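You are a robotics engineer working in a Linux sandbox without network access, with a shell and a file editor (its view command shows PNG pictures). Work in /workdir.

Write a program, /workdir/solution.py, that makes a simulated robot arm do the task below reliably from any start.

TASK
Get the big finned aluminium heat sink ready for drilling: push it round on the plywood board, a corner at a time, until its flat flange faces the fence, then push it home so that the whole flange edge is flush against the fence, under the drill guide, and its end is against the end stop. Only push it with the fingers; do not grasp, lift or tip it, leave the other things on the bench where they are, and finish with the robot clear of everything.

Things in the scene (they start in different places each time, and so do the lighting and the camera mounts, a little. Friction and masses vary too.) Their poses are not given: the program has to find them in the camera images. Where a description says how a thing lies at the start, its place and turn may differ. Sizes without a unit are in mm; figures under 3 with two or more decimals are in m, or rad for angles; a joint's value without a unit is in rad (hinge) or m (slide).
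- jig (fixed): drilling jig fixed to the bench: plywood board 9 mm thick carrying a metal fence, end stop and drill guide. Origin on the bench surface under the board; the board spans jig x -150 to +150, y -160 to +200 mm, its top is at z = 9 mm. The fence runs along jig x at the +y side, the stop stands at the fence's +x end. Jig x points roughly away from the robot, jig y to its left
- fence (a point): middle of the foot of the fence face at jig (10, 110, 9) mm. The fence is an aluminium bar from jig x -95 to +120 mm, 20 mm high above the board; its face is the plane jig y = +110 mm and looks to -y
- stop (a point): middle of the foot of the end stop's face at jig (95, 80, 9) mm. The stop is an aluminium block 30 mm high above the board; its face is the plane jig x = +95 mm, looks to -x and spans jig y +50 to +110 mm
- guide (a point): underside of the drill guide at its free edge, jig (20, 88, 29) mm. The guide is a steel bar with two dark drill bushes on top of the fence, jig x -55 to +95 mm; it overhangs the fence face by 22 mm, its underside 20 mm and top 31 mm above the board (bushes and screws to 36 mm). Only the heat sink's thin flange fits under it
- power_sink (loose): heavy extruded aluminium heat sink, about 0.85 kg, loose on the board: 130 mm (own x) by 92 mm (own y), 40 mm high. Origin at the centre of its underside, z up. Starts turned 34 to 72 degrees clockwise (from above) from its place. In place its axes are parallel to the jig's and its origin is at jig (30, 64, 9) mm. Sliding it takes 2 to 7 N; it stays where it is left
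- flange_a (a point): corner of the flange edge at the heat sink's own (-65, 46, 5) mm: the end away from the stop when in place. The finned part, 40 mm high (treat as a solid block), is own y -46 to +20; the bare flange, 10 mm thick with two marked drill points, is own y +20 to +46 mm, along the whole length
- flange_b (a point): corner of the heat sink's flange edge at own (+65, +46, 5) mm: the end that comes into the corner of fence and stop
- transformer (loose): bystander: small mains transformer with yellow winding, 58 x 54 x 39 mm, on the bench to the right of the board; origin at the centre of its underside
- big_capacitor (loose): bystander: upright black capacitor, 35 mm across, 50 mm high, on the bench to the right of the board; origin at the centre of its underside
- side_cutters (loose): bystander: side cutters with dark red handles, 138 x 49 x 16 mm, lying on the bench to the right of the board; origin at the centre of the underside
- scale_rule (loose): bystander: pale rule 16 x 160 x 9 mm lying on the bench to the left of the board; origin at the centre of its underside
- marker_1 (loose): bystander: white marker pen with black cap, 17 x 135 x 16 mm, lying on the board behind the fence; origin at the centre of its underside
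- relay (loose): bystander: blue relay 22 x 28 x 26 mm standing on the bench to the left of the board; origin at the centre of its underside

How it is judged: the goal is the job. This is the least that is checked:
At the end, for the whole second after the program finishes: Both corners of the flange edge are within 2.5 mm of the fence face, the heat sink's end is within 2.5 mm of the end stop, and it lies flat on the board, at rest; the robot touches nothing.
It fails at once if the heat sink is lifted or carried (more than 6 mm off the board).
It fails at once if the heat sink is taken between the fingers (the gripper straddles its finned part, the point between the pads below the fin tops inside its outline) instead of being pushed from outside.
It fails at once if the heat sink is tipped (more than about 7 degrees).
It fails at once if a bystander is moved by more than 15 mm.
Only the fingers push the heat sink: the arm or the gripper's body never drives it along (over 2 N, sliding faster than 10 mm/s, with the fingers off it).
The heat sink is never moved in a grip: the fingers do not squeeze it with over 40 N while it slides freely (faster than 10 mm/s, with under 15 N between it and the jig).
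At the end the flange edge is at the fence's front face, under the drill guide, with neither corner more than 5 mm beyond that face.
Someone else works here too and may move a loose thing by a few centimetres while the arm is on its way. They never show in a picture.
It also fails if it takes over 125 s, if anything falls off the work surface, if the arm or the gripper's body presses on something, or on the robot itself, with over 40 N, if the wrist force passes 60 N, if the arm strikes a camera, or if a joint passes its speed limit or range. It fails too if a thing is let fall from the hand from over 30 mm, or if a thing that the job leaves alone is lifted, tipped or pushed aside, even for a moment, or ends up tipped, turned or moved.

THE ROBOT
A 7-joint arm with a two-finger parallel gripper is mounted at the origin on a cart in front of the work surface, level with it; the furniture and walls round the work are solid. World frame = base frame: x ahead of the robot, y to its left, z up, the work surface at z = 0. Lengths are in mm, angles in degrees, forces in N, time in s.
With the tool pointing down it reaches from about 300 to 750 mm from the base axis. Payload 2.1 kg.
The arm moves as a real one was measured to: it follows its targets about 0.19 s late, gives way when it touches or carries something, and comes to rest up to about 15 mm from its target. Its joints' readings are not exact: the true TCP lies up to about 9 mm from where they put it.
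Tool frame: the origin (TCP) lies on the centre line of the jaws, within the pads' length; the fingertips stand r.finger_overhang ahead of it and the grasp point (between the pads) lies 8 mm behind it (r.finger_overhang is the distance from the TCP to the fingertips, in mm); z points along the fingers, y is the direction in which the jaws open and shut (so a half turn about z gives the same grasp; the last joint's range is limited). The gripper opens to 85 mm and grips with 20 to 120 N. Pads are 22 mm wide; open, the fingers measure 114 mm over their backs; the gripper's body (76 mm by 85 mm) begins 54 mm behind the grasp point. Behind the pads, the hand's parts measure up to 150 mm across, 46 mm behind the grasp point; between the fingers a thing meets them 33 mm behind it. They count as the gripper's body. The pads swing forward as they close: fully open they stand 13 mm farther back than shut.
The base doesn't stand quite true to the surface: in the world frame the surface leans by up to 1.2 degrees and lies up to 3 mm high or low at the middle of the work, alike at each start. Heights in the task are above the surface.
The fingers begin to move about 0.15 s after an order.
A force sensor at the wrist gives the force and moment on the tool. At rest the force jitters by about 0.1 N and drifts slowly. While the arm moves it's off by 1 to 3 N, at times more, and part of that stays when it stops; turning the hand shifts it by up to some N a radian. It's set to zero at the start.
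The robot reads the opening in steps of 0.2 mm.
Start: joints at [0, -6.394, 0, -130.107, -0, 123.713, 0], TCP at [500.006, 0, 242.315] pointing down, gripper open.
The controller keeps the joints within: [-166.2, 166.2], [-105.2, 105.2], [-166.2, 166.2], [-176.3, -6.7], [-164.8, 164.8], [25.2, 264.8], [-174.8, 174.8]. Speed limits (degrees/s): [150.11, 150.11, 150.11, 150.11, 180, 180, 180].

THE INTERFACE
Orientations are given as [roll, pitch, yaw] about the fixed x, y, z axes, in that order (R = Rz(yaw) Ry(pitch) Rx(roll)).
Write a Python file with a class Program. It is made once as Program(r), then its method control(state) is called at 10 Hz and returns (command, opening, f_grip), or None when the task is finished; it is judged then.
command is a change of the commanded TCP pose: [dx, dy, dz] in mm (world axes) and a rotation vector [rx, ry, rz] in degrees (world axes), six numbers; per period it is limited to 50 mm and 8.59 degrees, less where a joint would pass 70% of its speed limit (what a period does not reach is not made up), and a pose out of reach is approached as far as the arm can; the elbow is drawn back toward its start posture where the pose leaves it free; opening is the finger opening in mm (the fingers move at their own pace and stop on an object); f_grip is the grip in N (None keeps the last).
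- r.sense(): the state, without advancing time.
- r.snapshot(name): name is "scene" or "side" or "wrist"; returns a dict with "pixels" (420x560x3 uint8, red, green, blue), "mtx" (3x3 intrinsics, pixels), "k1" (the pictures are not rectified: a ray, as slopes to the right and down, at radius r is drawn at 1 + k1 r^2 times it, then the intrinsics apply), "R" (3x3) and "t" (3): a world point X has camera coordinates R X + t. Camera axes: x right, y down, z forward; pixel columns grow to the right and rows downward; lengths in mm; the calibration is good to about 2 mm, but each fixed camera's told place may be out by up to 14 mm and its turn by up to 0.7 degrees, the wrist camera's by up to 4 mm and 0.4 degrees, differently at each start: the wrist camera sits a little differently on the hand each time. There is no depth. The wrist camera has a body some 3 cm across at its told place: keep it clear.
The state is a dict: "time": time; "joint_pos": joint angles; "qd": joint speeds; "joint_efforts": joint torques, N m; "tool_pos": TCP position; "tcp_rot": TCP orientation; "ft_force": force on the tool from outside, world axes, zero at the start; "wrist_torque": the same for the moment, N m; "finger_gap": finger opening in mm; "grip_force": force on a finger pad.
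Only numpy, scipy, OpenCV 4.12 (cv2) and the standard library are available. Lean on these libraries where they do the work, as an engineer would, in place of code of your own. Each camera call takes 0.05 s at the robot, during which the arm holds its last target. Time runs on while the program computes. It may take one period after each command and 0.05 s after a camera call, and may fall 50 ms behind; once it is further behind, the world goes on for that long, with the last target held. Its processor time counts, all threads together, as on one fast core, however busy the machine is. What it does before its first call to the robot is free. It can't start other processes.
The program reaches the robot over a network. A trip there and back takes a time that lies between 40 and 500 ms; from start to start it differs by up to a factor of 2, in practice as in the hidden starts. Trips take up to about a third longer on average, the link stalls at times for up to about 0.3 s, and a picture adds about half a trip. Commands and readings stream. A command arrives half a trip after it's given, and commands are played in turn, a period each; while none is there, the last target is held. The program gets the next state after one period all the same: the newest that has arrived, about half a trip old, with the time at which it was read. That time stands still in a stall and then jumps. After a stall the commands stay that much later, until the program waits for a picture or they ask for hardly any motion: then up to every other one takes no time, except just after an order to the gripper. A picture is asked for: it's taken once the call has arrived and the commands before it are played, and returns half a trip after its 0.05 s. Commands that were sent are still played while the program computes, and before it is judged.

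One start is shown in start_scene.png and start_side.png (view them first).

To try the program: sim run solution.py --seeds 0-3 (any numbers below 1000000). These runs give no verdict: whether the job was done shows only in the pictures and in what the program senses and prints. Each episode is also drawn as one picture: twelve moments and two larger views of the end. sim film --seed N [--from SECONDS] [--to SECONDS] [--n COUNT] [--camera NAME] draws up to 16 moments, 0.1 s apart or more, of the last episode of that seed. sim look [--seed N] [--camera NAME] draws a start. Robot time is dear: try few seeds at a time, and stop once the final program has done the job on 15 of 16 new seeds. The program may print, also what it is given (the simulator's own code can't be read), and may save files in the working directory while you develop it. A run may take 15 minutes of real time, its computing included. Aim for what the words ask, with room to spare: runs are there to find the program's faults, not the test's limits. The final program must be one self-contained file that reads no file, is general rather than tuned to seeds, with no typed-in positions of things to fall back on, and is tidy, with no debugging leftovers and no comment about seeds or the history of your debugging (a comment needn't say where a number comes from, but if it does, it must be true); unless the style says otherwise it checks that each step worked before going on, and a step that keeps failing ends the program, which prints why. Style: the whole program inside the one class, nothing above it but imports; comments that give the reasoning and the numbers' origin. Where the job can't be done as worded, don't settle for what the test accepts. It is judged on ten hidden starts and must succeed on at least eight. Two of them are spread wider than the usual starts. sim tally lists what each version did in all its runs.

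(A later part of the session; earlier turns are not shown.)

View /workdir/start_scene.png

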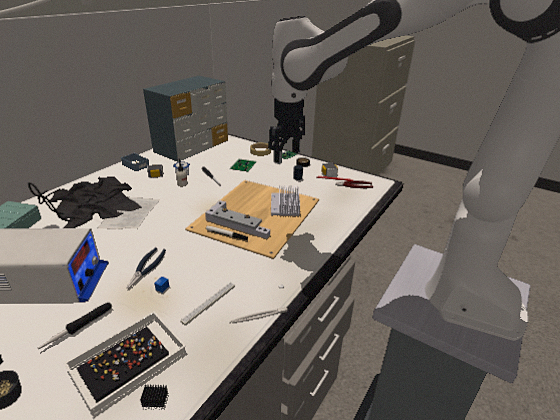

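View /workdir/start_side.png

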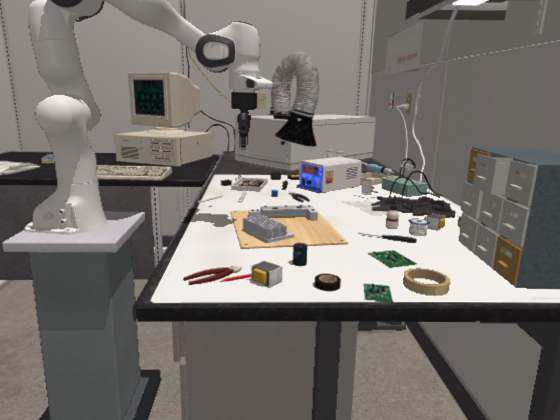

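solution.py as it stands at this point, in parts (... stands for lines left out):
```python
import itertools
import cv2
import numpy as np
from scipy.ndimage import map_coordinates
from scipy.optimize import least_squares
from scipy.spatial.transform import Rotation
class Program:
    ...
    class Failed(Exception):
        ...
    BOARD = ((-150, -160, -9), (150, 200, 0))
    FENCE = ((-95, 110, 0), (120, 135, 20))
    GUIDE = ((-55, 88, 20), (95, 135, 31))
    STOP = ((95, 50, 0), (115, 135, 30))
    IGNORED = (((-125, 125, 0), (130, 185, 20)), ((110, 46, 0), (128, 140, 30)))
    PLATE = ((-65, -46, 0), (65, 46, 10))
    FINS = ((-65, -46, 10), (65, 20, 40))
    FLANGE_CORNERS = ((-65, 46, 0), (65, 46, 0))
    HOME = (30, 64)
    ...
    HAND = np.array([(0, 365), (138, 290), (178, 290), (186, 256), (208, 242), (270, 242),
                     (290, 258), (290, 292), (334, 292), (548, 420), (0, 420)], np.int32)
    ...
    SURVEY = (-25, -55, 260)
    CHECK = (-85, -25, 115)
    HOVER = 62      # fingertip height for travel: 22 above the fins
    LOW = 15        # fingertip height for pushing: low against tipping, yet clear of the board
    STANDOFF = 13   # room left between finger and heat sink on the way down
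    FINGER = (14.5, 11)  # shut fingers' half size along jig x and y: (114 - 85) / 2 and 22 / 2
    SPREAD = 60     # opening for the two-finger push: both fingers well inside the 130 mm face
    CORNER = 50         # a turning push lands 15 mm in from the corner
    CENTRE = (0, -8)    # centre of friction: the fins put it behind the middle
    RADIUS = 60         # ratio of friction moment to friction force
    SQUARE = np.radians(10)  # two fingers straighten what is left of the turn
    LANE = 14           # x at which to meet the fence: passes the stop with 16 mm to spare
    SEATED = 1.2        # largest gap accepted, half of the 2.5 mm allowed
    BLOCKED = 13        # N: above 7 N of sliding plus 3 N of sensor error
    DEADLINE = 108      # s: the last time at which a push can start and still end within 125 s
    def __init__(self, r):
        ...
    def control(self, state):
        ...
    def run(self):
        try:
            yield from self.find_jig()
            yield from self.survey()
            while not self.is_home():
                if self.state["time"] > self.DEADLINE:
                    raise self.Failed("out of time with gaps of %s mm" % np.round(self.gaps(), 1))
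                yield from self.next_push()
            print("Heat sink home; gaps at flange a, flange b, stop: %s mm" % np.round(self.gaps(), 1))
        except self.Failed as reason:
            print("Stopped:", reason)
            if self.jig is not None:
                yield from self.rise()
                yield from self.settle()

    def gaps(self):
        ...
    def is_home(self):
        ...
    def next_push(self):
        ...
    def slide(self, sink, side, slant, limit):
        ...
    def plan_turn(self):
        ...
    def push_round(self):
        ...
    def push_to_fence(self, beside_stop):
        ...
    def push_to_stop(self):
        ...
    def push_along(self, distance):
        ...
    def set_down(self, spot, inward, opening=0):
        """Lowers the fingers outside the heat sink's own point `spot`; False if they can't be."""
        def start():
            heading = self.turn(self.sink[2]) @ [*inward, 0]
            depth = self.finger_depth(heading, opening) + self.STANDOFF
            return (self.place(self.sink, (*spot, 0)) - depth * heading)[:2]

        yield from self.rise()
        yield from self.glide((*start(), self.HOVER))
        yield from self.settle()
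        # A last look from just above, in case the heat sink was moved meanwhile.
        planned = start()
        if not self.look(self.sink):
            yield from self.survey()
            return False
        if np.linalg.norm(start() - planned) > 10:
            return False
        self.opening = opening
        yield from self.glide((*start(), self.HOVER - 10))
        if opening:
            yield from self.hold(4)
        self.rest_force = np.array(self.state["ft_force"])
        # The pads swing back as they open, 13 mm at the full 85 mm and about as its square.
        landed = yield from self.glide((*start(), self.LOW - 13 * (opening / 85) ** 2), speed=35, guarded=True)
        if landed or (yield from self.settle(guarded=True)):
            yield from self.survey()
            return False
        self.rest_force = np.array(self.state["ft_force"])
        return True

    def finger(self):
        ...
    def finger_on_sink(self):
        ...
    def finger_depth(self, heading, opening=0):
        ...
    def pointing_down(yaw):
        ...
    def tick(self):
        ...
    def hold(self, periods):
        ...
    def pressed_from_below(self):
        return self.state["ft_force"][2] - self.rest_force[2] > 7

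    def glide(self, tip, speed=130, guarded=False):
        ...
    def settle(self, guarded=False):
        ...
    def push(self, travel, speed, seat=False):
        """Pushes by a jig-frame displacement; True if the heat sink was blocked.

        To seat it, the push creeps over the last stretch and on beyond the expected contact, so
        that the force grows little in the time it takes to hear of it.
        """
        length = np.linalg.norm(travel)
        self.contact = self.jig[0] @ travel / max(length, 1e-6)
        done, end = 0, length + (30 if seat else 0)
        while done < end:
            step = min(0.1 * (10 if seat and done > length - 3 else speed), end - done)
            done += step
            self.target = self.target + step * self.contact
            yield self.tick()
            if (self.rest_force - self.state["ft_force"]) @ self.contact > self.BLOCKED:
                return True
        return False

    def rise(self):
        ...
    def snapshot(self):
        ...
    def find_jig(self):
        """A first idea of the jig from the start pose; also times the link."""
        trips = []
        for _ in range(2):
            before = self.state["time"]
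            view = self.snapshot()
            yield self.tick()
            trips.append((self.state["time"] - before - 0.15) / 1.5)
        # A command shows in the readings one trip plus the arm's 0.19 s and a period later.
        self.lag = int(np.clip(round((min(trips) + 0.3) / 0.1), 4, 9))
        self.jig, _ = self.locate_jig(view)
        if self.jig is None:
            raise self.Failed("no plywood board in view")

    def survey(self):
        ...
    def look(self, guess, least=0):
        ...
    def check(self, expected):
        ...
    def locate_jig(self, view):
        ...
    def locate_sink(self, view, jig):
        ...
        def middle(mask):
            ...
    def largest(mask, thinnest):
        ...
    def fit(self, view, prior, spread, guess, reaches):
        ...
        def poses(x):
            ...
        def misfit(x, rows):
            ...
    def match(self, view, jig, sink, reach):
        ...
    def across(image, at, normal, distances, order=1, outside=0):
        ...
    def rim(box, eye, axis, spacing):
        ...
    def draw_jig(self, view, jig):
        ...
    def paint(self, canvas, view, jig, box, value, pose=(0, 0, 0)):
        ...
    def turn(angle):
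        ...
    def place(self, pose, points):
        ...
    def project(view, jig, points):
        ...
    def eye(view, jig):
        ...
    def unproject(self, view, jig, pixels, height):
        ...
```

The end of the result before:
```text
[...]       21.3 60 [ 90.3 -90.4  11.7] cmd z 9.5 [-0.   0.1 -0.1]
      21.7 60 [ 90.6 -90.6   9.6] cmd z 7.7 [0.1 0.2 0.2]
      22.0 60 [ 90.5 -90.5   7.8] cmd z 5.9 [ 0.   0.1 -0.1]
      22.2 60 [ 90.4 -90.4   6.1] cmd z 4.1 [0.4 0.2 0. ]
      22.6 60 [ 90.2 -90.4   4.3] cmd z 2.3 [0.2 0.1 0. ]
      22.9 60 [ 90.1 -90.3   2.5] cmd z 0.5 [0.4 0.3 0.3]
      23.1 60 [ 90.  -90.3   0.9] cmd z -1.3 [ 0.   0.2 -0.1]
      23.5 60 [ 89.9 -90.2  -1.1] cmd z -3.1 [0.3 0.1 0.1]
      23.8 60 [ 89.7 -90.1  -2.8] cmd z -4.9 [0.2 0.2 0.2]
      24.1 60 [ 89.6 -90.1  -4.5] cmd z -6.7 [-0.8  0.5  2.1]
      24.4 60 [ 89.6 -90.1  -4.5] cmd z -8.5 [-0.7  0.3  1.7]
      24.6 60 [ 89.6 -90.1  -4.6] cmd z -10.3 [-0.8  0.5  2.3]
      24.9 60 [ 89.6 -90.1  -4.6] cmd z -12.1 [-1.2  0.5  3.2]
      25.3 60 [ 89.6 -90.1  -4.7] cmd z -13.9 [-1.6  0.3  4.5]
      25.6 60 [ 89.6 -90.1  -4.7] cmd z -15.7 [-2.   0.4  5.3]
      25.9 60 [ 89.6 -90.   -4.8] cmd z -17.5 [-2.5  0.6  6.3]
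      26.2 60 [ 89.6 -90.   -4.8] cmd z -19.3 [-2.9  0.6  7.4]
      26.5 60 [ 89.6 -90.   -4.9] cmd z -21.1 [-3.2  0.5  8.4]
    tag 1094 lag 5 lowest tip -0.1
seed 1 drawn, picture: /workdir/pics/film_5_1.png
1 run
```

```bash
cd /workdir; cat > dev/plot.py <<'E'
import pickle,sys,numpy as np,cv2
sh,log=pickle.load(open(f'data/r_{sys.argv[1]}.pkl','rb'))
t0,t1=(float(sys.argv[2]),float(sys.argv[3])) if len(sys.argv)>2 else (0,200)
J=[l[3] for l in log if l[3] is not None][-1]
L=[l for l in log if t0<=l[0]['time']<=t1]
t=np.array([l[0]['time'] for l in L]); f=lambda p:(np.array(p)-J[1])@J[0]-[0,0,11]
A=f([l[0]['tool_pos'] for l in L]);T=f([l[1] for l in L]);S=f([l[2] for l in L]);F=np.array([l[0]['ft_force'] for l in L])@J[0]
Rr=np.array([l[0]['tcp_rot'] for l in L]);Rr[:,0]=Rr[:,0]%360-180;Rr[:,2]+=90-np.degrees(np.arctan2(J[0][1,0],J[0][0,0]))
W,H=1700,230; im=np.full((H*5,W,3),255,np.uint8)
def pl(k,ys,lo,hi,step):
    for g in np.arange(np.ceil(lo/step)*step,hi,step):
        y=int(k*H+H-(g-lo)/(hi-lo)*H); cv2.line(im,(0,y),(W,y),(225,225,225)); cv2.putText(im,'%g'%g,(0,y),0,.35,(0,0,0))
    for y,c in zip(ys,((0,0,255),(0,160,0),(255,0,0))):
        cv2.polylines(im,[np.int32(np.c_[(t-t[0])/(t[-1]-t[0])*W,k*H+H-(np.clip(y,lo,hi)-lo)/(hi-lo)*H])],False,c,1,cv2.LINE_AA)
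    cv2.line(im,(0,k*H),(W,k*H),(0,0,0))
for g in range(int(t[0])+1,int(t[-1])+1,2):
    x=int((g-t[0])/(t[-1]-t[0])*W); cv2.line(im,(x,0),(x,5*H),(235,235,235)); cv2.putText(im,str(g),(x,5*H-3),0,.35,(0,0,0))
for i in (0,1): pl(i,(A[:,i],T[:,i],S[:,i]),S[:,i].min()-5,S[:,i].max()+5,20)
pl(2,(A[:,2],T[:,2],S[:,2]),-10,80,10); pl(3,F.T,-22,22,5); pl(4,Rr.T,-6,6,2)
cv2.imwrite('pics/plot.png',im)
E
python3 dev/plot.py 1094
```

View /workdir/pics/plot.png

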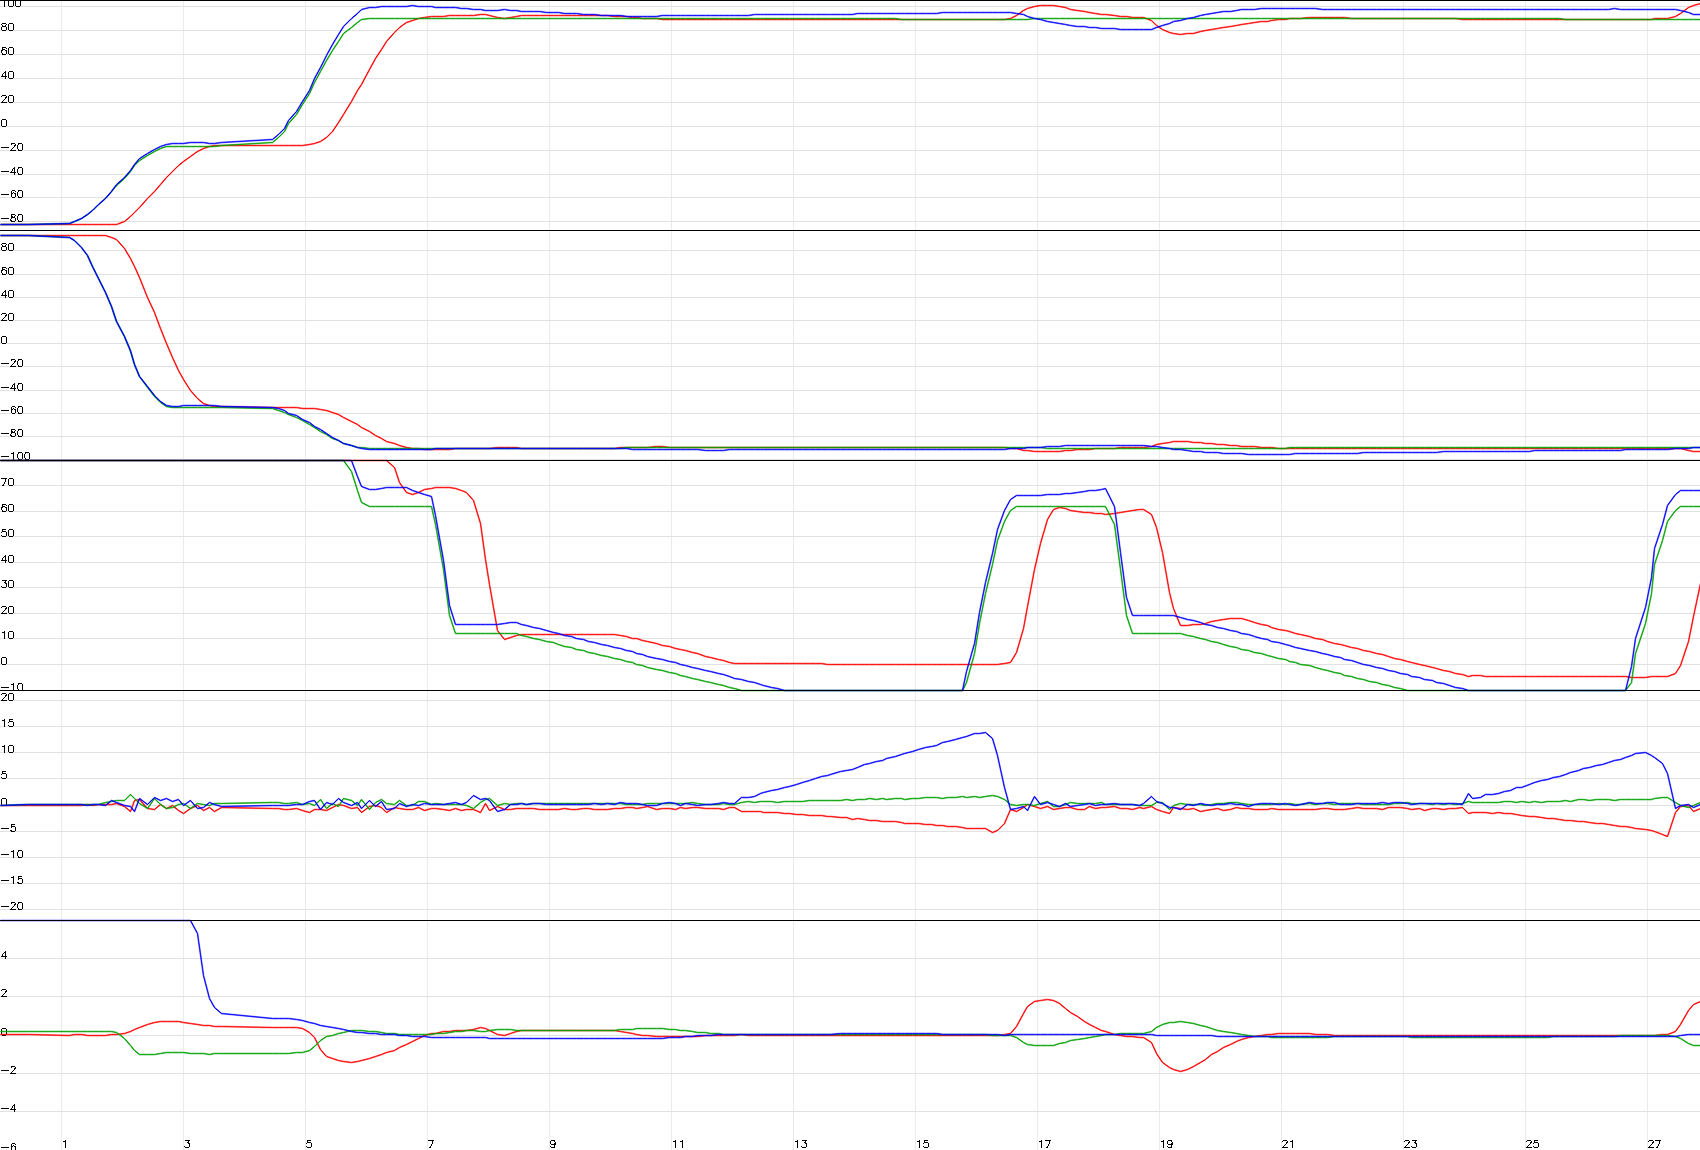

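```bash
cd /workdir; python3 - <<'E'
s=open('solution.py').read()
def rep(a,b):
    global s
    assert s.count(a)==1,a
    s=s.replace(a,b)
rep('''        trips = []
        for _ in range(2):
            before = self.state["time"]
            view = self.snapshot()
            yield self.tick()
            trips.append((self.state["time"] - before - 0.15) / 1.5)
        # A command shows in the readings one trip plus the arm's 0.19 s and a period later.
        self.lag = int(np.clip(round((min(trips) + 0.3) / 0.1), 4, 9))
''','''        waits = []
        for _ in range(3):
            before = self.state["time"]
            view = self.snapshot()
            waits.append(self.state["time"] - before)
        # As measured, a command shows in the readings about 0.3 s later than a picture takes.
        self.lag = int(np.clip(round((np.median(waits) + 0.3) / 0.1), 4, 11))
''')
rep("yield from self.find_jig()","self.find_jig()")
rep('''        yield from self.glide((*start(), self.HOVER))
        yield from self.settle()
''','''        # Joint friction swings the hand some 12 mm sideways as it starts down, so the way down
        # begins above the hover, and the trim has taken that out before the fingers are low.
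        yield from self.glide((*start(), self.HOVER + 22))
        yield from self.glide((*start(), self.HOVER), speed=40)
        yield from self.settle()
''')
rep('''        yield from self.glide((*start(), self.HOVER - 10))
''','''        yield from self.glide((*start(), self.HOVER - 8))
''')
rep('''        # The pads swing back as they open, 13 mm at the full 85 mm and about as its square.
        landed = yield from self.glide((*start(), self.LOW - 13 * (opening / 85) ** 2), speed=35, guarded=True)
''','''        height = self.LOW - (5 if opening else 0)  # the spread pads stand 5 mm farther back (measured)
        landed = yield from self.glide((*start(), height), speed=35, guarded=True)
''')
rep("(30 if seat else 0)","(55 if seat else 0)")
rep("(10 if seat and done > length - 3 else speed)","(15 if seat and done > length else speed)")
rep("self.rest_force[2] > 7","self.rest_force[2] > 5")
open('solution.py','w').write(s)
E
cat > dev/go.sh <<'E'
cd /workdir; cat solution.py dev/wrap.txt > dev/logged.py; sim run dev/logged.py --seeds $1
E
bash dev/go.sh 0-1
```

```text
seed 0: ran (113.82 s, 1.05 s of it while the program computed)
  peaks (forces smoothed over 0.04 s; joint_speed as a share of its limit): {'wrist_N': 17.46, 'joint_speed': 0.38}
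  printed:
       0.9 survey
       4.0   fit [-48.3 -43.4 -44.3] guess [-48.3 -43.2 -44. ] [137 140  80  80  17  17] jig [592.4  33.5   7.6] tip [-26.4 -46.7 259.7] own [18.  12.9]
       4.0 push_round
       7.3   fit [-49.  -43.7 -44.3] guess [-48.3 -43.4 -44.3] [36 36 60 61  6  6] jig [590.4  39.1   8.4] tip [ -66.1 -139.3   62.4] own [ 54.5 -80.4]
      10.1   push [9.5 9.8 0. ]  F [-0.   0.3 -0.1] tip [ -67.6 -133.    16.9]
      11.6   push [44.2 22.6  0. ]  F [ 1.1  1.3 -1.1] tip [ -24.2 -108.8   15.5]
      12.7   fit [-38.8 -31.3 -19.2] guess [-31.8 -28.  -20.6] [ 8  8 39 40  8  8] jig [590.3  38.9   8.7] tip [ -13.1 -101.3   14.1] own [ 47.3 -57.7]
      13.9   push [26.7 32.1  0. ]  F [ 1.   1.2 -0.3] tip [  4.8 -78.4  14.6]
      14.9   fit [-33.6 -10.8   3.8] guess [-30.6 -13.5   0.7] [12 18 52 52 30 30] jig [590.1  33.6   9.4] tip [ 14.7 -63.2  13.2] own [ 44.7 -55.6]
      16.5 push_to_fence False
      18.8   fit [-35.1 -14.6   3.7] guess [-33.6 -10.8   3.8] [39 39 89 89 14 14] jig [591.4  37.4   8.6] tip [-30.9 -86.   64.2] own [ -0.5 -71.6]
      27.2   push [28.6 95.3  0. ] blocked F [ 3.7 13.2 -1.6] tip [-0.1 10.4  9.4]
      31.7   fit [-9.5 62.7  0.4] guess [-11.5  64.    0. ] [60 60 42 42  7  7] jig [592.5  38.4   9.2] tip [-83.4 -22.5 111.3] own [-74.6 -84.6]
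      31.7 push_to_stop
      34.5   fit [-7.3 62.2  0.1] guess [-9.5 62.7  0.4] [27 27 27 27 30 30] jig [592.2  38.8   7.5] tip [-104.4   57.4   67.6] own [-97.1  -4.5]
      40.7   push [49.7  4.   0. ] blocked F [12.9  3.3 -5. ] tip [-51.   60.5  14.5]
      44.6   fit [30.1 62.3  0.5] guess [30. 64.  0.] [55 55 42 42 25 25] jig [591.9  38.8   8.5] tip [-85.4 -22.1 111.3] own [-116.1  -83.5]
      44.6 push_to_fence True
      48.1   fit [29.9 63.2  0.2] guess [30.1 62.3  0.5] [33 36 46 46  1  1] jig [591.5  36.8   9.1] tip [29.6 -6.  61.8] own [ -0.5 -69.2]
      53.9   push [ 2.  13.6  0. ] blocked F [ 5.4 12.8 -4.3] tip [32.3 10.3 11.1]
      58.1   fit [30.  62.3  0.4] guess [30. 64.  0.] [59 59 42 42 25 25] jig [592.   38.6   8.4] tip [-78.9 -22.8 110.9] own [-109.5  -84.2]
      58.1 push_to_fence True
      60.9   fit [29.9 63.2  0.2] guess [30.  62.3  0.4] [34 36 46 46  1  1] jig [591.5  36.9   9. ] tip [29.6 -5.2 60.5] own [ -0.5 -68.3]
      67.0   push [ 2.1 13.7  0. ] blocked F [ 8.  12.1 -3.6] tip [29.8 10.2  9.9]
      71.4   fit [30.  62.3  0.5] guess [30. 64.  0.] [57 57 42 42 25 25] jig [592.   38.6   8.4] tip [-80.5 -22.9 111.9] own [-111.2  -84.3]
      71.4 push_to_fence True
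      74.2   fit [29.8 63.1  0.1] guess [30.  62.3  0.5] [37 38 46 46  1  1] jig [591.6  37.    8.8] tip [27.8 -5.9 62. ] own [ -2.1 -68.9]
      80.3   push [ 1.9 12.5  0. ] blocked F [ 7.5 12.2 -4.1] tip [30.7 10.1 10.3]
      84.9   fit [30.  62.3  0.4] guess [29.9 64.   0. ] [58 58 42 42 25 25] jig [592.   38.6   8.4] tip [-79.  -22.6 110. ] own [-109.6  -84.1]
      84.9 push_to_fence True
      87.8   fit [29.8 63.1  0.1] guess [30.  62.3  0.4] [38 38 46 46  1  1] jig [591.6  37.    8.7] tip [27.8 -5.6 62.1] own [ -2.2 -68.6]
      93.9   push [ 2.  13.6  0. ] blocked F [ 7.1 12.8 -3.9] tip [31.  10.2 10.3]
      98.5   fit [30.  62.4  0.4] guess [29.9 64.   0. ] [58 58 42 42 25 25] jig [592.   38.6   8.4] tip [-79.  -22.5 110.3] own [-109.5  -84.2]
      98.5 push_to_fence True
     101.4   fit [29.7 63.1  0.1] guess [30.  62.4  0.4] [38 38 46 46  1  1] jig [591.6  37.    8.7] tip [27.7 -5.4 62.1] own [ -2.2 -68.5]
     107.3   push [ 2.1 13.7  0. ] blocked F [ 6.9 12.2 -3.9] tip [31.1 10.1 10.4]
     111.6   fit [30.  62.3  0.4] guess [29.9 64.   0. ] [58 58 42 42 25 25] jig [591.9  38.7   8.4] tip [-80.  -23.1 111.1] own [-110.6  -84.6]
    Stopped: out of time with gaps of [ 2.2  1.3 -0.1] mm
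    tag 1157 lag 6 lowest tip 7.9
seed 1: ran (114.72 s, 1.0 s of it while the program computed)
  peaks (forces smoothed over 0.04 s; joint_speed as a share of its limit): {'wrist_N': 18.62, 'joint_speed': 0.32}
  printed:
       1.5 survey
       4.8   fit [-54.6 -62.  -56.2] guess [-55.  -61.8 -56. ] [113 137  79  79  18  18] jig [598.3 -82.9   6.8] tip [-16.1 -55.3 260.8] own [15.9 35.7]
       4.8 push_round
       8.8   fit [-54.9 -61.1 -56.3] guess [-54.6 -62.  -56.2] [35 35 66 68  6  6] jig [595.6 -77.3   6.3] tip [ -89.7 -150.5   64.4] own [ 55.1 -78.5]
      11.7   push [10.9  7.3  0. ]  F [0.2 0.2 0.1] tip [ -92.4 -144.7   17.1]
      13.2   push [47.9 12.9  0. ]  F [ 1.4  0.1 -1.9] tip [ -52.9 -134.4   16.1]
      14.7   fit [-44.2 -54.8 -33.8] guess [-34.8 -49.4 -32.6] [17 17 43 45  8  8] jig [596.7 -76.5   7. ] tip [ -36.2 -129.4   14.1] own [ 48.2 -57.5]
      16.3   push [39.4 30.2  0. ]  F [ 0.8  1.1 -1.1] tip [ -11.5 -108.5   14.4]
      17.8   fit [-33.3 -29.9  -6.1] guess [-30.1 -36.3 -10.2] [ 9 12 50 50  8  8] jig [596.5 -83.    7.8] tip [  4.9 -90.7  12. ] own [ 44.4 -56.4]
      18.4   push [ 3.6 15.6  0. ]  F [ 0.8  1.4 -0.7] tip [  5.  -90.6  12. ]
      19.8   fit [-33.5 -21.7   2.2] guess [-35.4 -20.    0.7] [14 14 57 57 23 24] jig [596.5 -83.2   8. ] tip [ 11.4 -76.2  12. ] own [ 42.8 -56.2]
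      21.4 push_to_fence False
      23.9   fit [-35.1 -26.6   2. ] guess [-33.5 -21.7   2.2] [40 40 88 89 14 14] jig [597.1 -78.6   7.2] tip [-31.3 -95.3  64. ] own [  1.4 -68.9]
      33.1   push [ 31.4 104.8   0. ] blocked F [ 2.6 13.4  0.9] tip [ 1.7 10.1  7.4]
      38.0   fit [-8.5 63.   0.2] guess [-8. 64.  0.] [43 54 42 42 22 22] jig [598.2 -77.4   8.2] tip [-89.7 -24.6 114.3] own [-81.6 -87.3]
      38.0 push_to_stop
      40.9   fit [-6.2 61.7  0.3] guess [-8.5 63.   0.2] [26 26 26 26 30 30] jig [598.4 -76.8   6.8] tip [-107.1   60.4   68.9] own [-101.    -0.8]
      47.6   push [48.8  3.9  0. ] blocked F [13.2  3.  -7.3] tip [-46.8  58.8  15.9]
      52.1   fit [30.3 62.8  0.2] guess [30. 64.  0.] [44 54 42 42 18 24] jig [598.1 -77.4   7.6] tip [-84.2 -20.  110. ] own [-114.7  -82.4]
      52.1 push_to_fence True
      55.9   fit [29.9 63.5  0.3] guess [30.3 62.8  0.2] [24 34 42 42  1  1] jig [597.9 -79.1   8.3] tip [29.  -4.1 62. ] own [ -1.2 -67.6]
      62.5   push [ 2.  13.4  0. ] blocked F [ 5.2 12.8 -5.5] tip [34.9 10.  10.5]
      67.5   fit [30.3 62.8  0.2] guess [30. 64.  0.] [48 58 42 42 21 24] jig [597.9 -77.6   7.4] tip [-78.  -22.6 110.7] own [-108.6  -85. ]
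      67.5 push_to_fence True
      70.7   fit [29.9 63.3  0.4] guess [30.3 62.8  0.2] [28 38 46 46  1  1] jig [597.9 -79.    7.9] tip [28.4 -5.2 63.1] own [ -1.9 -68.5]
      77.3   push [ 2.1 13.8  0. ] blocked F [ 5.  12.7 -6.7] tip [34.9  9.9 11.3]
      82.4   fit [30.3 62.9  0.1] guess [30. 64.  0.] [48 58 42 42 23 24] jig [597.9 -77.6   7.4] tip [-77.5 -22.4 109.9] own [-108.  -85.]
      82.4 push_to_fence True
      85.5   fit [29.8 63.3  0.4] guess [30.3 62.9  0.1] [28 38 46 46  1  1] jig [597.9 -79.    7.9] tip [28.1 -5.  62.6] own [ -2.2 -68.2]
      92.0   push [ 2.1 13.9  0. ] blocked F [ 3.9 13.  -6.1] tip [35.1  9.9 11.3]
      97.0   fit [30.3 62.9  0.2] guess [29.9 64.   0. ] [47 57 42 42 20 24] jig [597.9 -77.6   7.4] tip [-78.5 -22.8 110.2] own [-109.   -85.2]
      97.0 push_to_fence True
     100.2   fit [29.9 63.3  0.4] guess [30.3 62.9  0.2] [28 38 46 46  1  1] jig [597.9 -79.    7.9] tip [28.4 -5.2 63.4] own [ -2.  -68.5]
     106.7   push [ 2.1 13.8  0. ] blocked F [ 5.5 12.6 -6.5] tip [34.8  9.9 11.3]
     111.8   fit [30.3 62.9  0.2] guess [30. 64.  0.] [48 58 42 42 22 25] jig [597.9 -77.6   7.4] tip [-77.5 -22.6 110.1] own [-108.1  -85.1]
    Stopped: out of time with gaps of [ 1.3  0.9 -0.4] mm
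    tag 1155 lag 8 lowest tip 6.5
seed 0 drawn, picture: /workdir/pics/film_7_0.png
seed 1 drawn, picture: /workdir/pics/film_7_1.png
2 run
```

```bash
cd /workdir; cat > dev/res.py <<'E'
import pickle,sys,numpy as np,cv2; sys.path.insert(0,'.')
from solution import Program
np.set_printoptions(precision=2,suppress=True,linewidth=170)
class R:
    finger_overhang=11
    def sense(s): return s.st
    def snapshot(s,n): return s.p
def load(tag):
    sh,log=pickle.load(open(f'data/r_{tag}.pkl','rb')); r=R(); r.st=log[0][0]; return sh,r,Program(r)
if __name__=='__main__':
  ims=[]
  for a in sys.argv[1:]:
    tag,t=a.split(':'); sh,r,P=load(tag)
    p,st,f=min(sh,key=lambda s:abs(s[1]['time']-float(t))); r.p=p; r.st=st; v=P.snapshot()
    im=cv2.resize(cv2.undistort(p['pixels'],p['mtx'],np.array([p['k1'],0,0,0]))[:,:,::-1],None,fx=1.5,fy=1.5,interpolation=cv2.INTER_CUBIC)
    if f:
      j,k,g=f; e=P.match(v,j,k,4); pts=np.where(e[:,7:8]>0,P.place(k,e[:,:3]),e[:,:3]); pr=P.project(v,j,pts); m=np.sum((e[:,3:5]-pr)*e[:,5:7],1)
      for q,rr,mm in zip(pr,e,m): cv2.circle(im,tuple(np.int32((q+.5)*1.5)),1,(0,0,255) if not rr[8] else (0,255,0) if abs(mm)<.7 else (255,0,0) if mm>0 else (255,0,255),-1)
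      G={}
      for rr,mm in zip(e,m):
        if rr[8]:
          for ax in (0,1): G.setdefault((int(rr[7]),'xy'[ax],rr[ax],rr[2]),[]).append(mm)
      print(a,'eye',P.eye(v,j),k)
      for key,val in G.items():
        if len(val)>3: print('   ',key[0],key[1],float(key[2]),'z',float(key[3]),len(val),'%.2f'%np.median(val))
    ims.append(im)
  while len(ims)%2: ims.append(ims[0]*0)
  cv2.imwrite('pics/res.png',np.vstack([np.hstack(ims[i:i+2]) for i in range(0,len(ims),2)]))
E
python3 dev/res.py 1157:58.1 1157:60.9 1155:67.5 1157:18.8
```

View /workdir/pics/res.png

```text
1157:58.1 eye [-59.75  48.19 254.92] [29.96 62.26  0.01]
    0 y -160.0 z 0.0 6 -0.05
    0 x -150.0 z 0.0 21 0.06
    0 x 150.0 z 0.0 13 -0.03
    0 y 110.0 z 0.0 10 -0.23
    0 y 88.0 z 20.0 4 0.09
    0 x -55.0 z 20.0 4 0.29
    2 x -65.0 z 0.0 25 -0.06
    1 y -46.0 z 40.0 42 0.01
1157:60.9 eye [ 49.61  65.09 204.5 ] [29.9  63.15  0.  ]
    0 x 150.0 z 0.0 19 -0.07
    0 y 110.0 z 0.0 5 -0.14
    0 y 88.0 z 20.0 6 0.06
    0 x -55.0 z 31.0 4 0.27
    1 y -46.0 z 40.0 42 -0.03
    1 y 20.0 z 40.0 4 -0.38
1155:67.5 eye [-58.52  47.48 254.8 ] [30.27 62.83  0.  ]
    0 y -160.0 z 0.0 5 0.00
    0 x -150.0 z 0.0 21 0.04
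    0 x 150.0 z 0.0 13 -0.03
    0 y 88.0 z 20.0 4 -0.58
    0 x -55.0 z 20.0 4 0.01
    2 x -65.0 z 0.0 22 -0.06
    1 y -46.0 z 40.0 42 -0.01
1157:18.8 eye [-12.11 -12.79 207.46] [-35.08 -14.6    0.07]
    0 y -160.0 z 0.0 8 0.21
    0 x -150.0 z 0.0 19 0.12
    0 x 150.0 z 0.0 12 0.44
    1 y 46.0 z 10.0 42 0.12
    2 x -65.0 z 10.0 7 0.24
    2 x 65.0 z 10.0 7 0.23
    1 y -46.0 z 40.0 42 0.14
    1 y 20.0 z 40.0 5 -1.67
```

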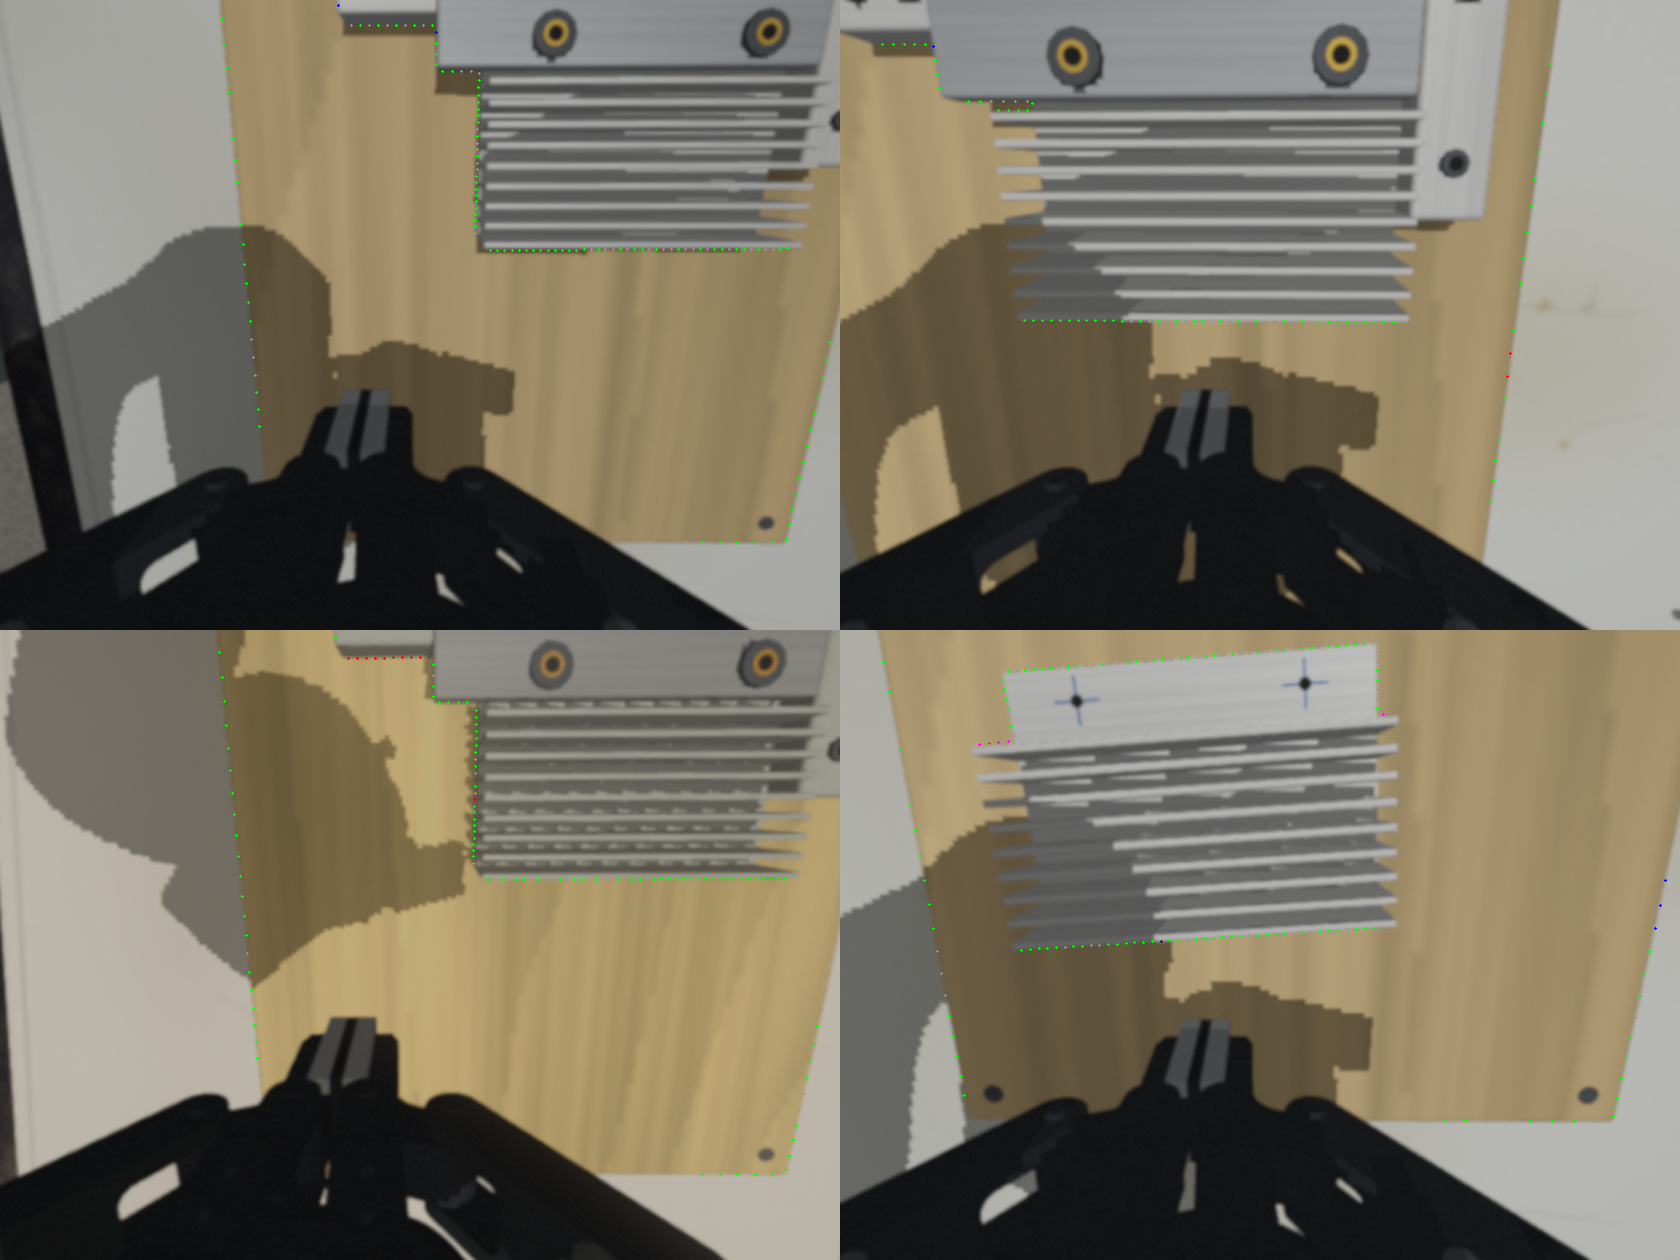

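```bash
cd /workdir; cat > dev/bundle.py <<'E'
import sys; sys.path.insert(0,'dev')
from res import *
from scipy.optimize import least_squares
from scipy.spatial.transform import Rotation as Rot
r=R(); r.st=dict(tool_pos=[0,0,0],tcp_rot=[0,0,0]); P=Program(r)
for i in range(4):
    W=[p for n,p,_,_ in pickle.load(open(f'data/p{i}.pkl','rb'))[0] if n=='wrist'][1:]
    if i<2: W+=[pickle.load(open(f'data/r_{(1157,1155)[i]}.pkl','rb'))[0][3][0]]
    D=[]
    for n,p in enumerate(W):
        r.p=p; v=P.snapshot()
        if n==0: J,_=P.locate_jig(v); S=P.locate_sink(v,J)
        j,k,c=P.fit(v,J,(5,5,5,.02,.02,.02),S,(14,8,4,2)); e=P.match(v,j,k,3); D.append((v,j,k,e[e[:,8]>0]))
    def res(x,free):
        out=[]
        for n,(v,j,k,e) in enumerate(D):
            d=x[9+6*n:15+6*n]; jj=(j[0]@Rot.from_rotvec(d[3:]).as_matrix(),j[1]+d[:3])
            pts=np.where(e[:,7:8]>0,P.place(D[0][2]+x[6:9],e[:,:3]),e[:,:3])
            K=v['K']; u=(P.project(v,jj,pts)-K[:2,2])/K[0,0]; q=x[:6]*free
            u=u*(1+q[3]*(u**2).sum(1,keepdims=True))*[1,1+q[5]]
            out.append(np.sum((e[:,3:5]-(u*(K[0,0]+q[0])+K[:2,2]+q[1:3]))*e[:,5:7],1)-q[4])
        return np.concatenate(out)
    for free in ([0,0,0,0,0,0],[1,1,1,1,1,0]):
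        o=least_squares(res,np.zeros(9+6*len(D)),args=(np.array(free),),loss='soft_l1',f_scale=.3,x_scale='jac')
        print(i,'df,cx,cy,k1*100,bias',o.x[:5]*[1,1,1,100,1],'mad %.3f'%np.median(abs(o.fun)))
        E=np.vstack([d[3] for d in D]);G={}
        for rr,mm in zip(E,o.fun):
            for ax in (0,1): G.setdefault((int(rr[7]),'xy'[ax],float(rr[ax]),float(rr[2])),[]).append(mm)
        print('   ',' | '.join('%d %s%g z%g: %.2f'%(*k,np.median(v)) for k,v in sorted(G.items()) if len(v)>14))
E
python3 dev/bundle.py
```

```text
0 df,cx,cy,k1*100,bias [  21.93  -40.55  -51.63 1748.22  -42.68] mad 0.153
    0 x-150 z0: 0.05 | 0 x95 z0: -0.42 | 0 x150 z0: 0.44 | 0 y-160 z0: 0.06 | 0 y88 z20: 0.00 | 0 y110 z0: 0.11 | 1 y-46 z0: 0.04 | 1 y-46 z10: 0.69 | 1 y-46 z40: 0.09 | 1 y46 z0: 0.18 | 1 y46 z10: 0.16 | 2 x-65 z0: 0.07 | 2 x-65 z10: 0.06 | 2 x65 z10: 0.24
0 df,cx,cy,k1*100,bias [ 0.19 -0.47  1.   -0.17  0.2 ] mad 0.113
    0 x-150 z0: 0.02 | 0 x95 z0: -0.88 | 0 x150 z0: 0.29 | 0 y-160 z0: -0.01 | 0 y88 z20: -0.02 | 0 y110 z0: 0.01 | 1 y-46 z0: -0.07 | 1 y-46 z10: 0.36 | 1 y-46 z40: -0.03 | 1 y46 z0: 0.06 | 1 y46 z10: 0.01 | 2 x-65 z0: 0.02 | 2 x-65 z10: -0.01 | 2 x65 z10: -0.03
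1 df,cx,cy,k1*100,bias [   13.05    35.08    23.89 -2350.21   -47.1 ] mad 0.142
    0 x-150 z0: -0.00 | 0 x-55 z20: -0.37 | 0 x150 z0: 0.61 | 0 y-160 z0: 0.07 | 0 y88 z20: -0.03 | 0 y88 z31: -0.02 | 0 y110 z0: -0.30 | 0 y110 z20: -0.05 | 0 y200 z0: 0.17 | 1 y-46 z40: 0.10 | 1 y46 z0: 0.14 | 1 y46 z10: 0.09 | 2 x-65 z0: 0.03 | 2 x65 z10: 0.20
1 df,cx,cy,k1*100,bias [ 1.57  1.92  5.16 -0.73  0.03] mad 0.118
    0 x-150 z0: -0.03 | 0 x-55 z20: -0.55 | 0 x150 z0: 0.30 | 0 y-160 z0: -0.02 | 0 y88 z20: -0.05 | 0 y88 z31: 0.02 | 0 y110 z0: -0.24 | 0 y110 z20: 0.06 | 0 y200 z0: 0.08 | 1 y-46 z40: 0.01 | 1 y46 z0: 0.03 | 1 y46 z10: -0.02 | 2 x-65 z0: 0.03 | 2 x65 z10: 0.04
2 df,cx,cy,k1*100,bias [  4.93  23.91  -9.49 674.8  -11.6 ] mad 0.179
    0 x-150 z0: 0.14 | 0 x95 z0: -1.31 | 0 x150 z0: 0.56 | 0 y-160 z0: 0.13 | 0 y88 z20: 0.02 | 0 y110 z0: -0.67 | 0 y200 z0: 0.16 | 1 y-46 z40: 0.34 | 1 y46 z0: 0.13 | 1 y46 z10: 0.26 | 2 x-65 z0: 0.04 | 2 x-65 z10: 0.09 | 2 x65 z10: 0.17
2 df,cx,cy,k1*100,bias [-5.33  1.63 -1.27 -0.86  0.09] mad 0.141
    0 x-150 z0: 0.14 | 0 x95 z0: -1.29 | 0 x150 z0: 0.35 | 0 y-160 z0: -0.07 | 0 y88 z20: 0.03 | 0 y110 z0: -0.59 | 0 y200 z0: -0.01 | 1 y-46 z40: -0.01 | 1 y46 z0: -0.06 | 1 y46 z10: 0.05 | 2 x-65 z0: 0.02 | 2 x-65 z10: -0.06 | 2 x65 z10: -0.03
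3 df,cx,cy,k1*100,bias [   42.94  -135.15   -33.73 -2833.65   -11.45] mad 0.223
    0 x-150 z0: 0.07 | 0 x95 z0: -0.91 | 0 x150 z0: 0.85 | 0 y-160 z0: 0.13 | 0 y88 z20: 0.09 | 0 y110 z0: -0.18 | 0 y200 z0: 0.42 | 1 y-46 z10: 0.90 | 1 y-46 z40: 0.14 | 1 y46 z0: 0.36 | 1 y46 z10: 0.22 | 2 x-65 z0: 0.00 | 2 x-65 z10: 0.09 | 2 x65 z10: 0.27
3 df,cx,cy,k1*100,bias [-0.33  1.43  1.61 -0.66  0.15] mad 0.150
    0 x-150 z0: 0.02 | 0 x95 z0: -1.14 | 0 x150 z0: 0.72 | 0 y-160 z0: -0.03 | 0 y88 z20: -0.00 | 0 y110 z0: -0.29 | 0 y200 z0: 0.22 | 1 y-46 z10: 0.69 | 1 y-46 z40: -0.05 | 1 y46 z0: 0.21 | 1 y46 z10: -0.04 | 2 x-65 z0: 0.01 | 2 x-65 z10: 0.00 | 2 x65 z10: -0.01
```

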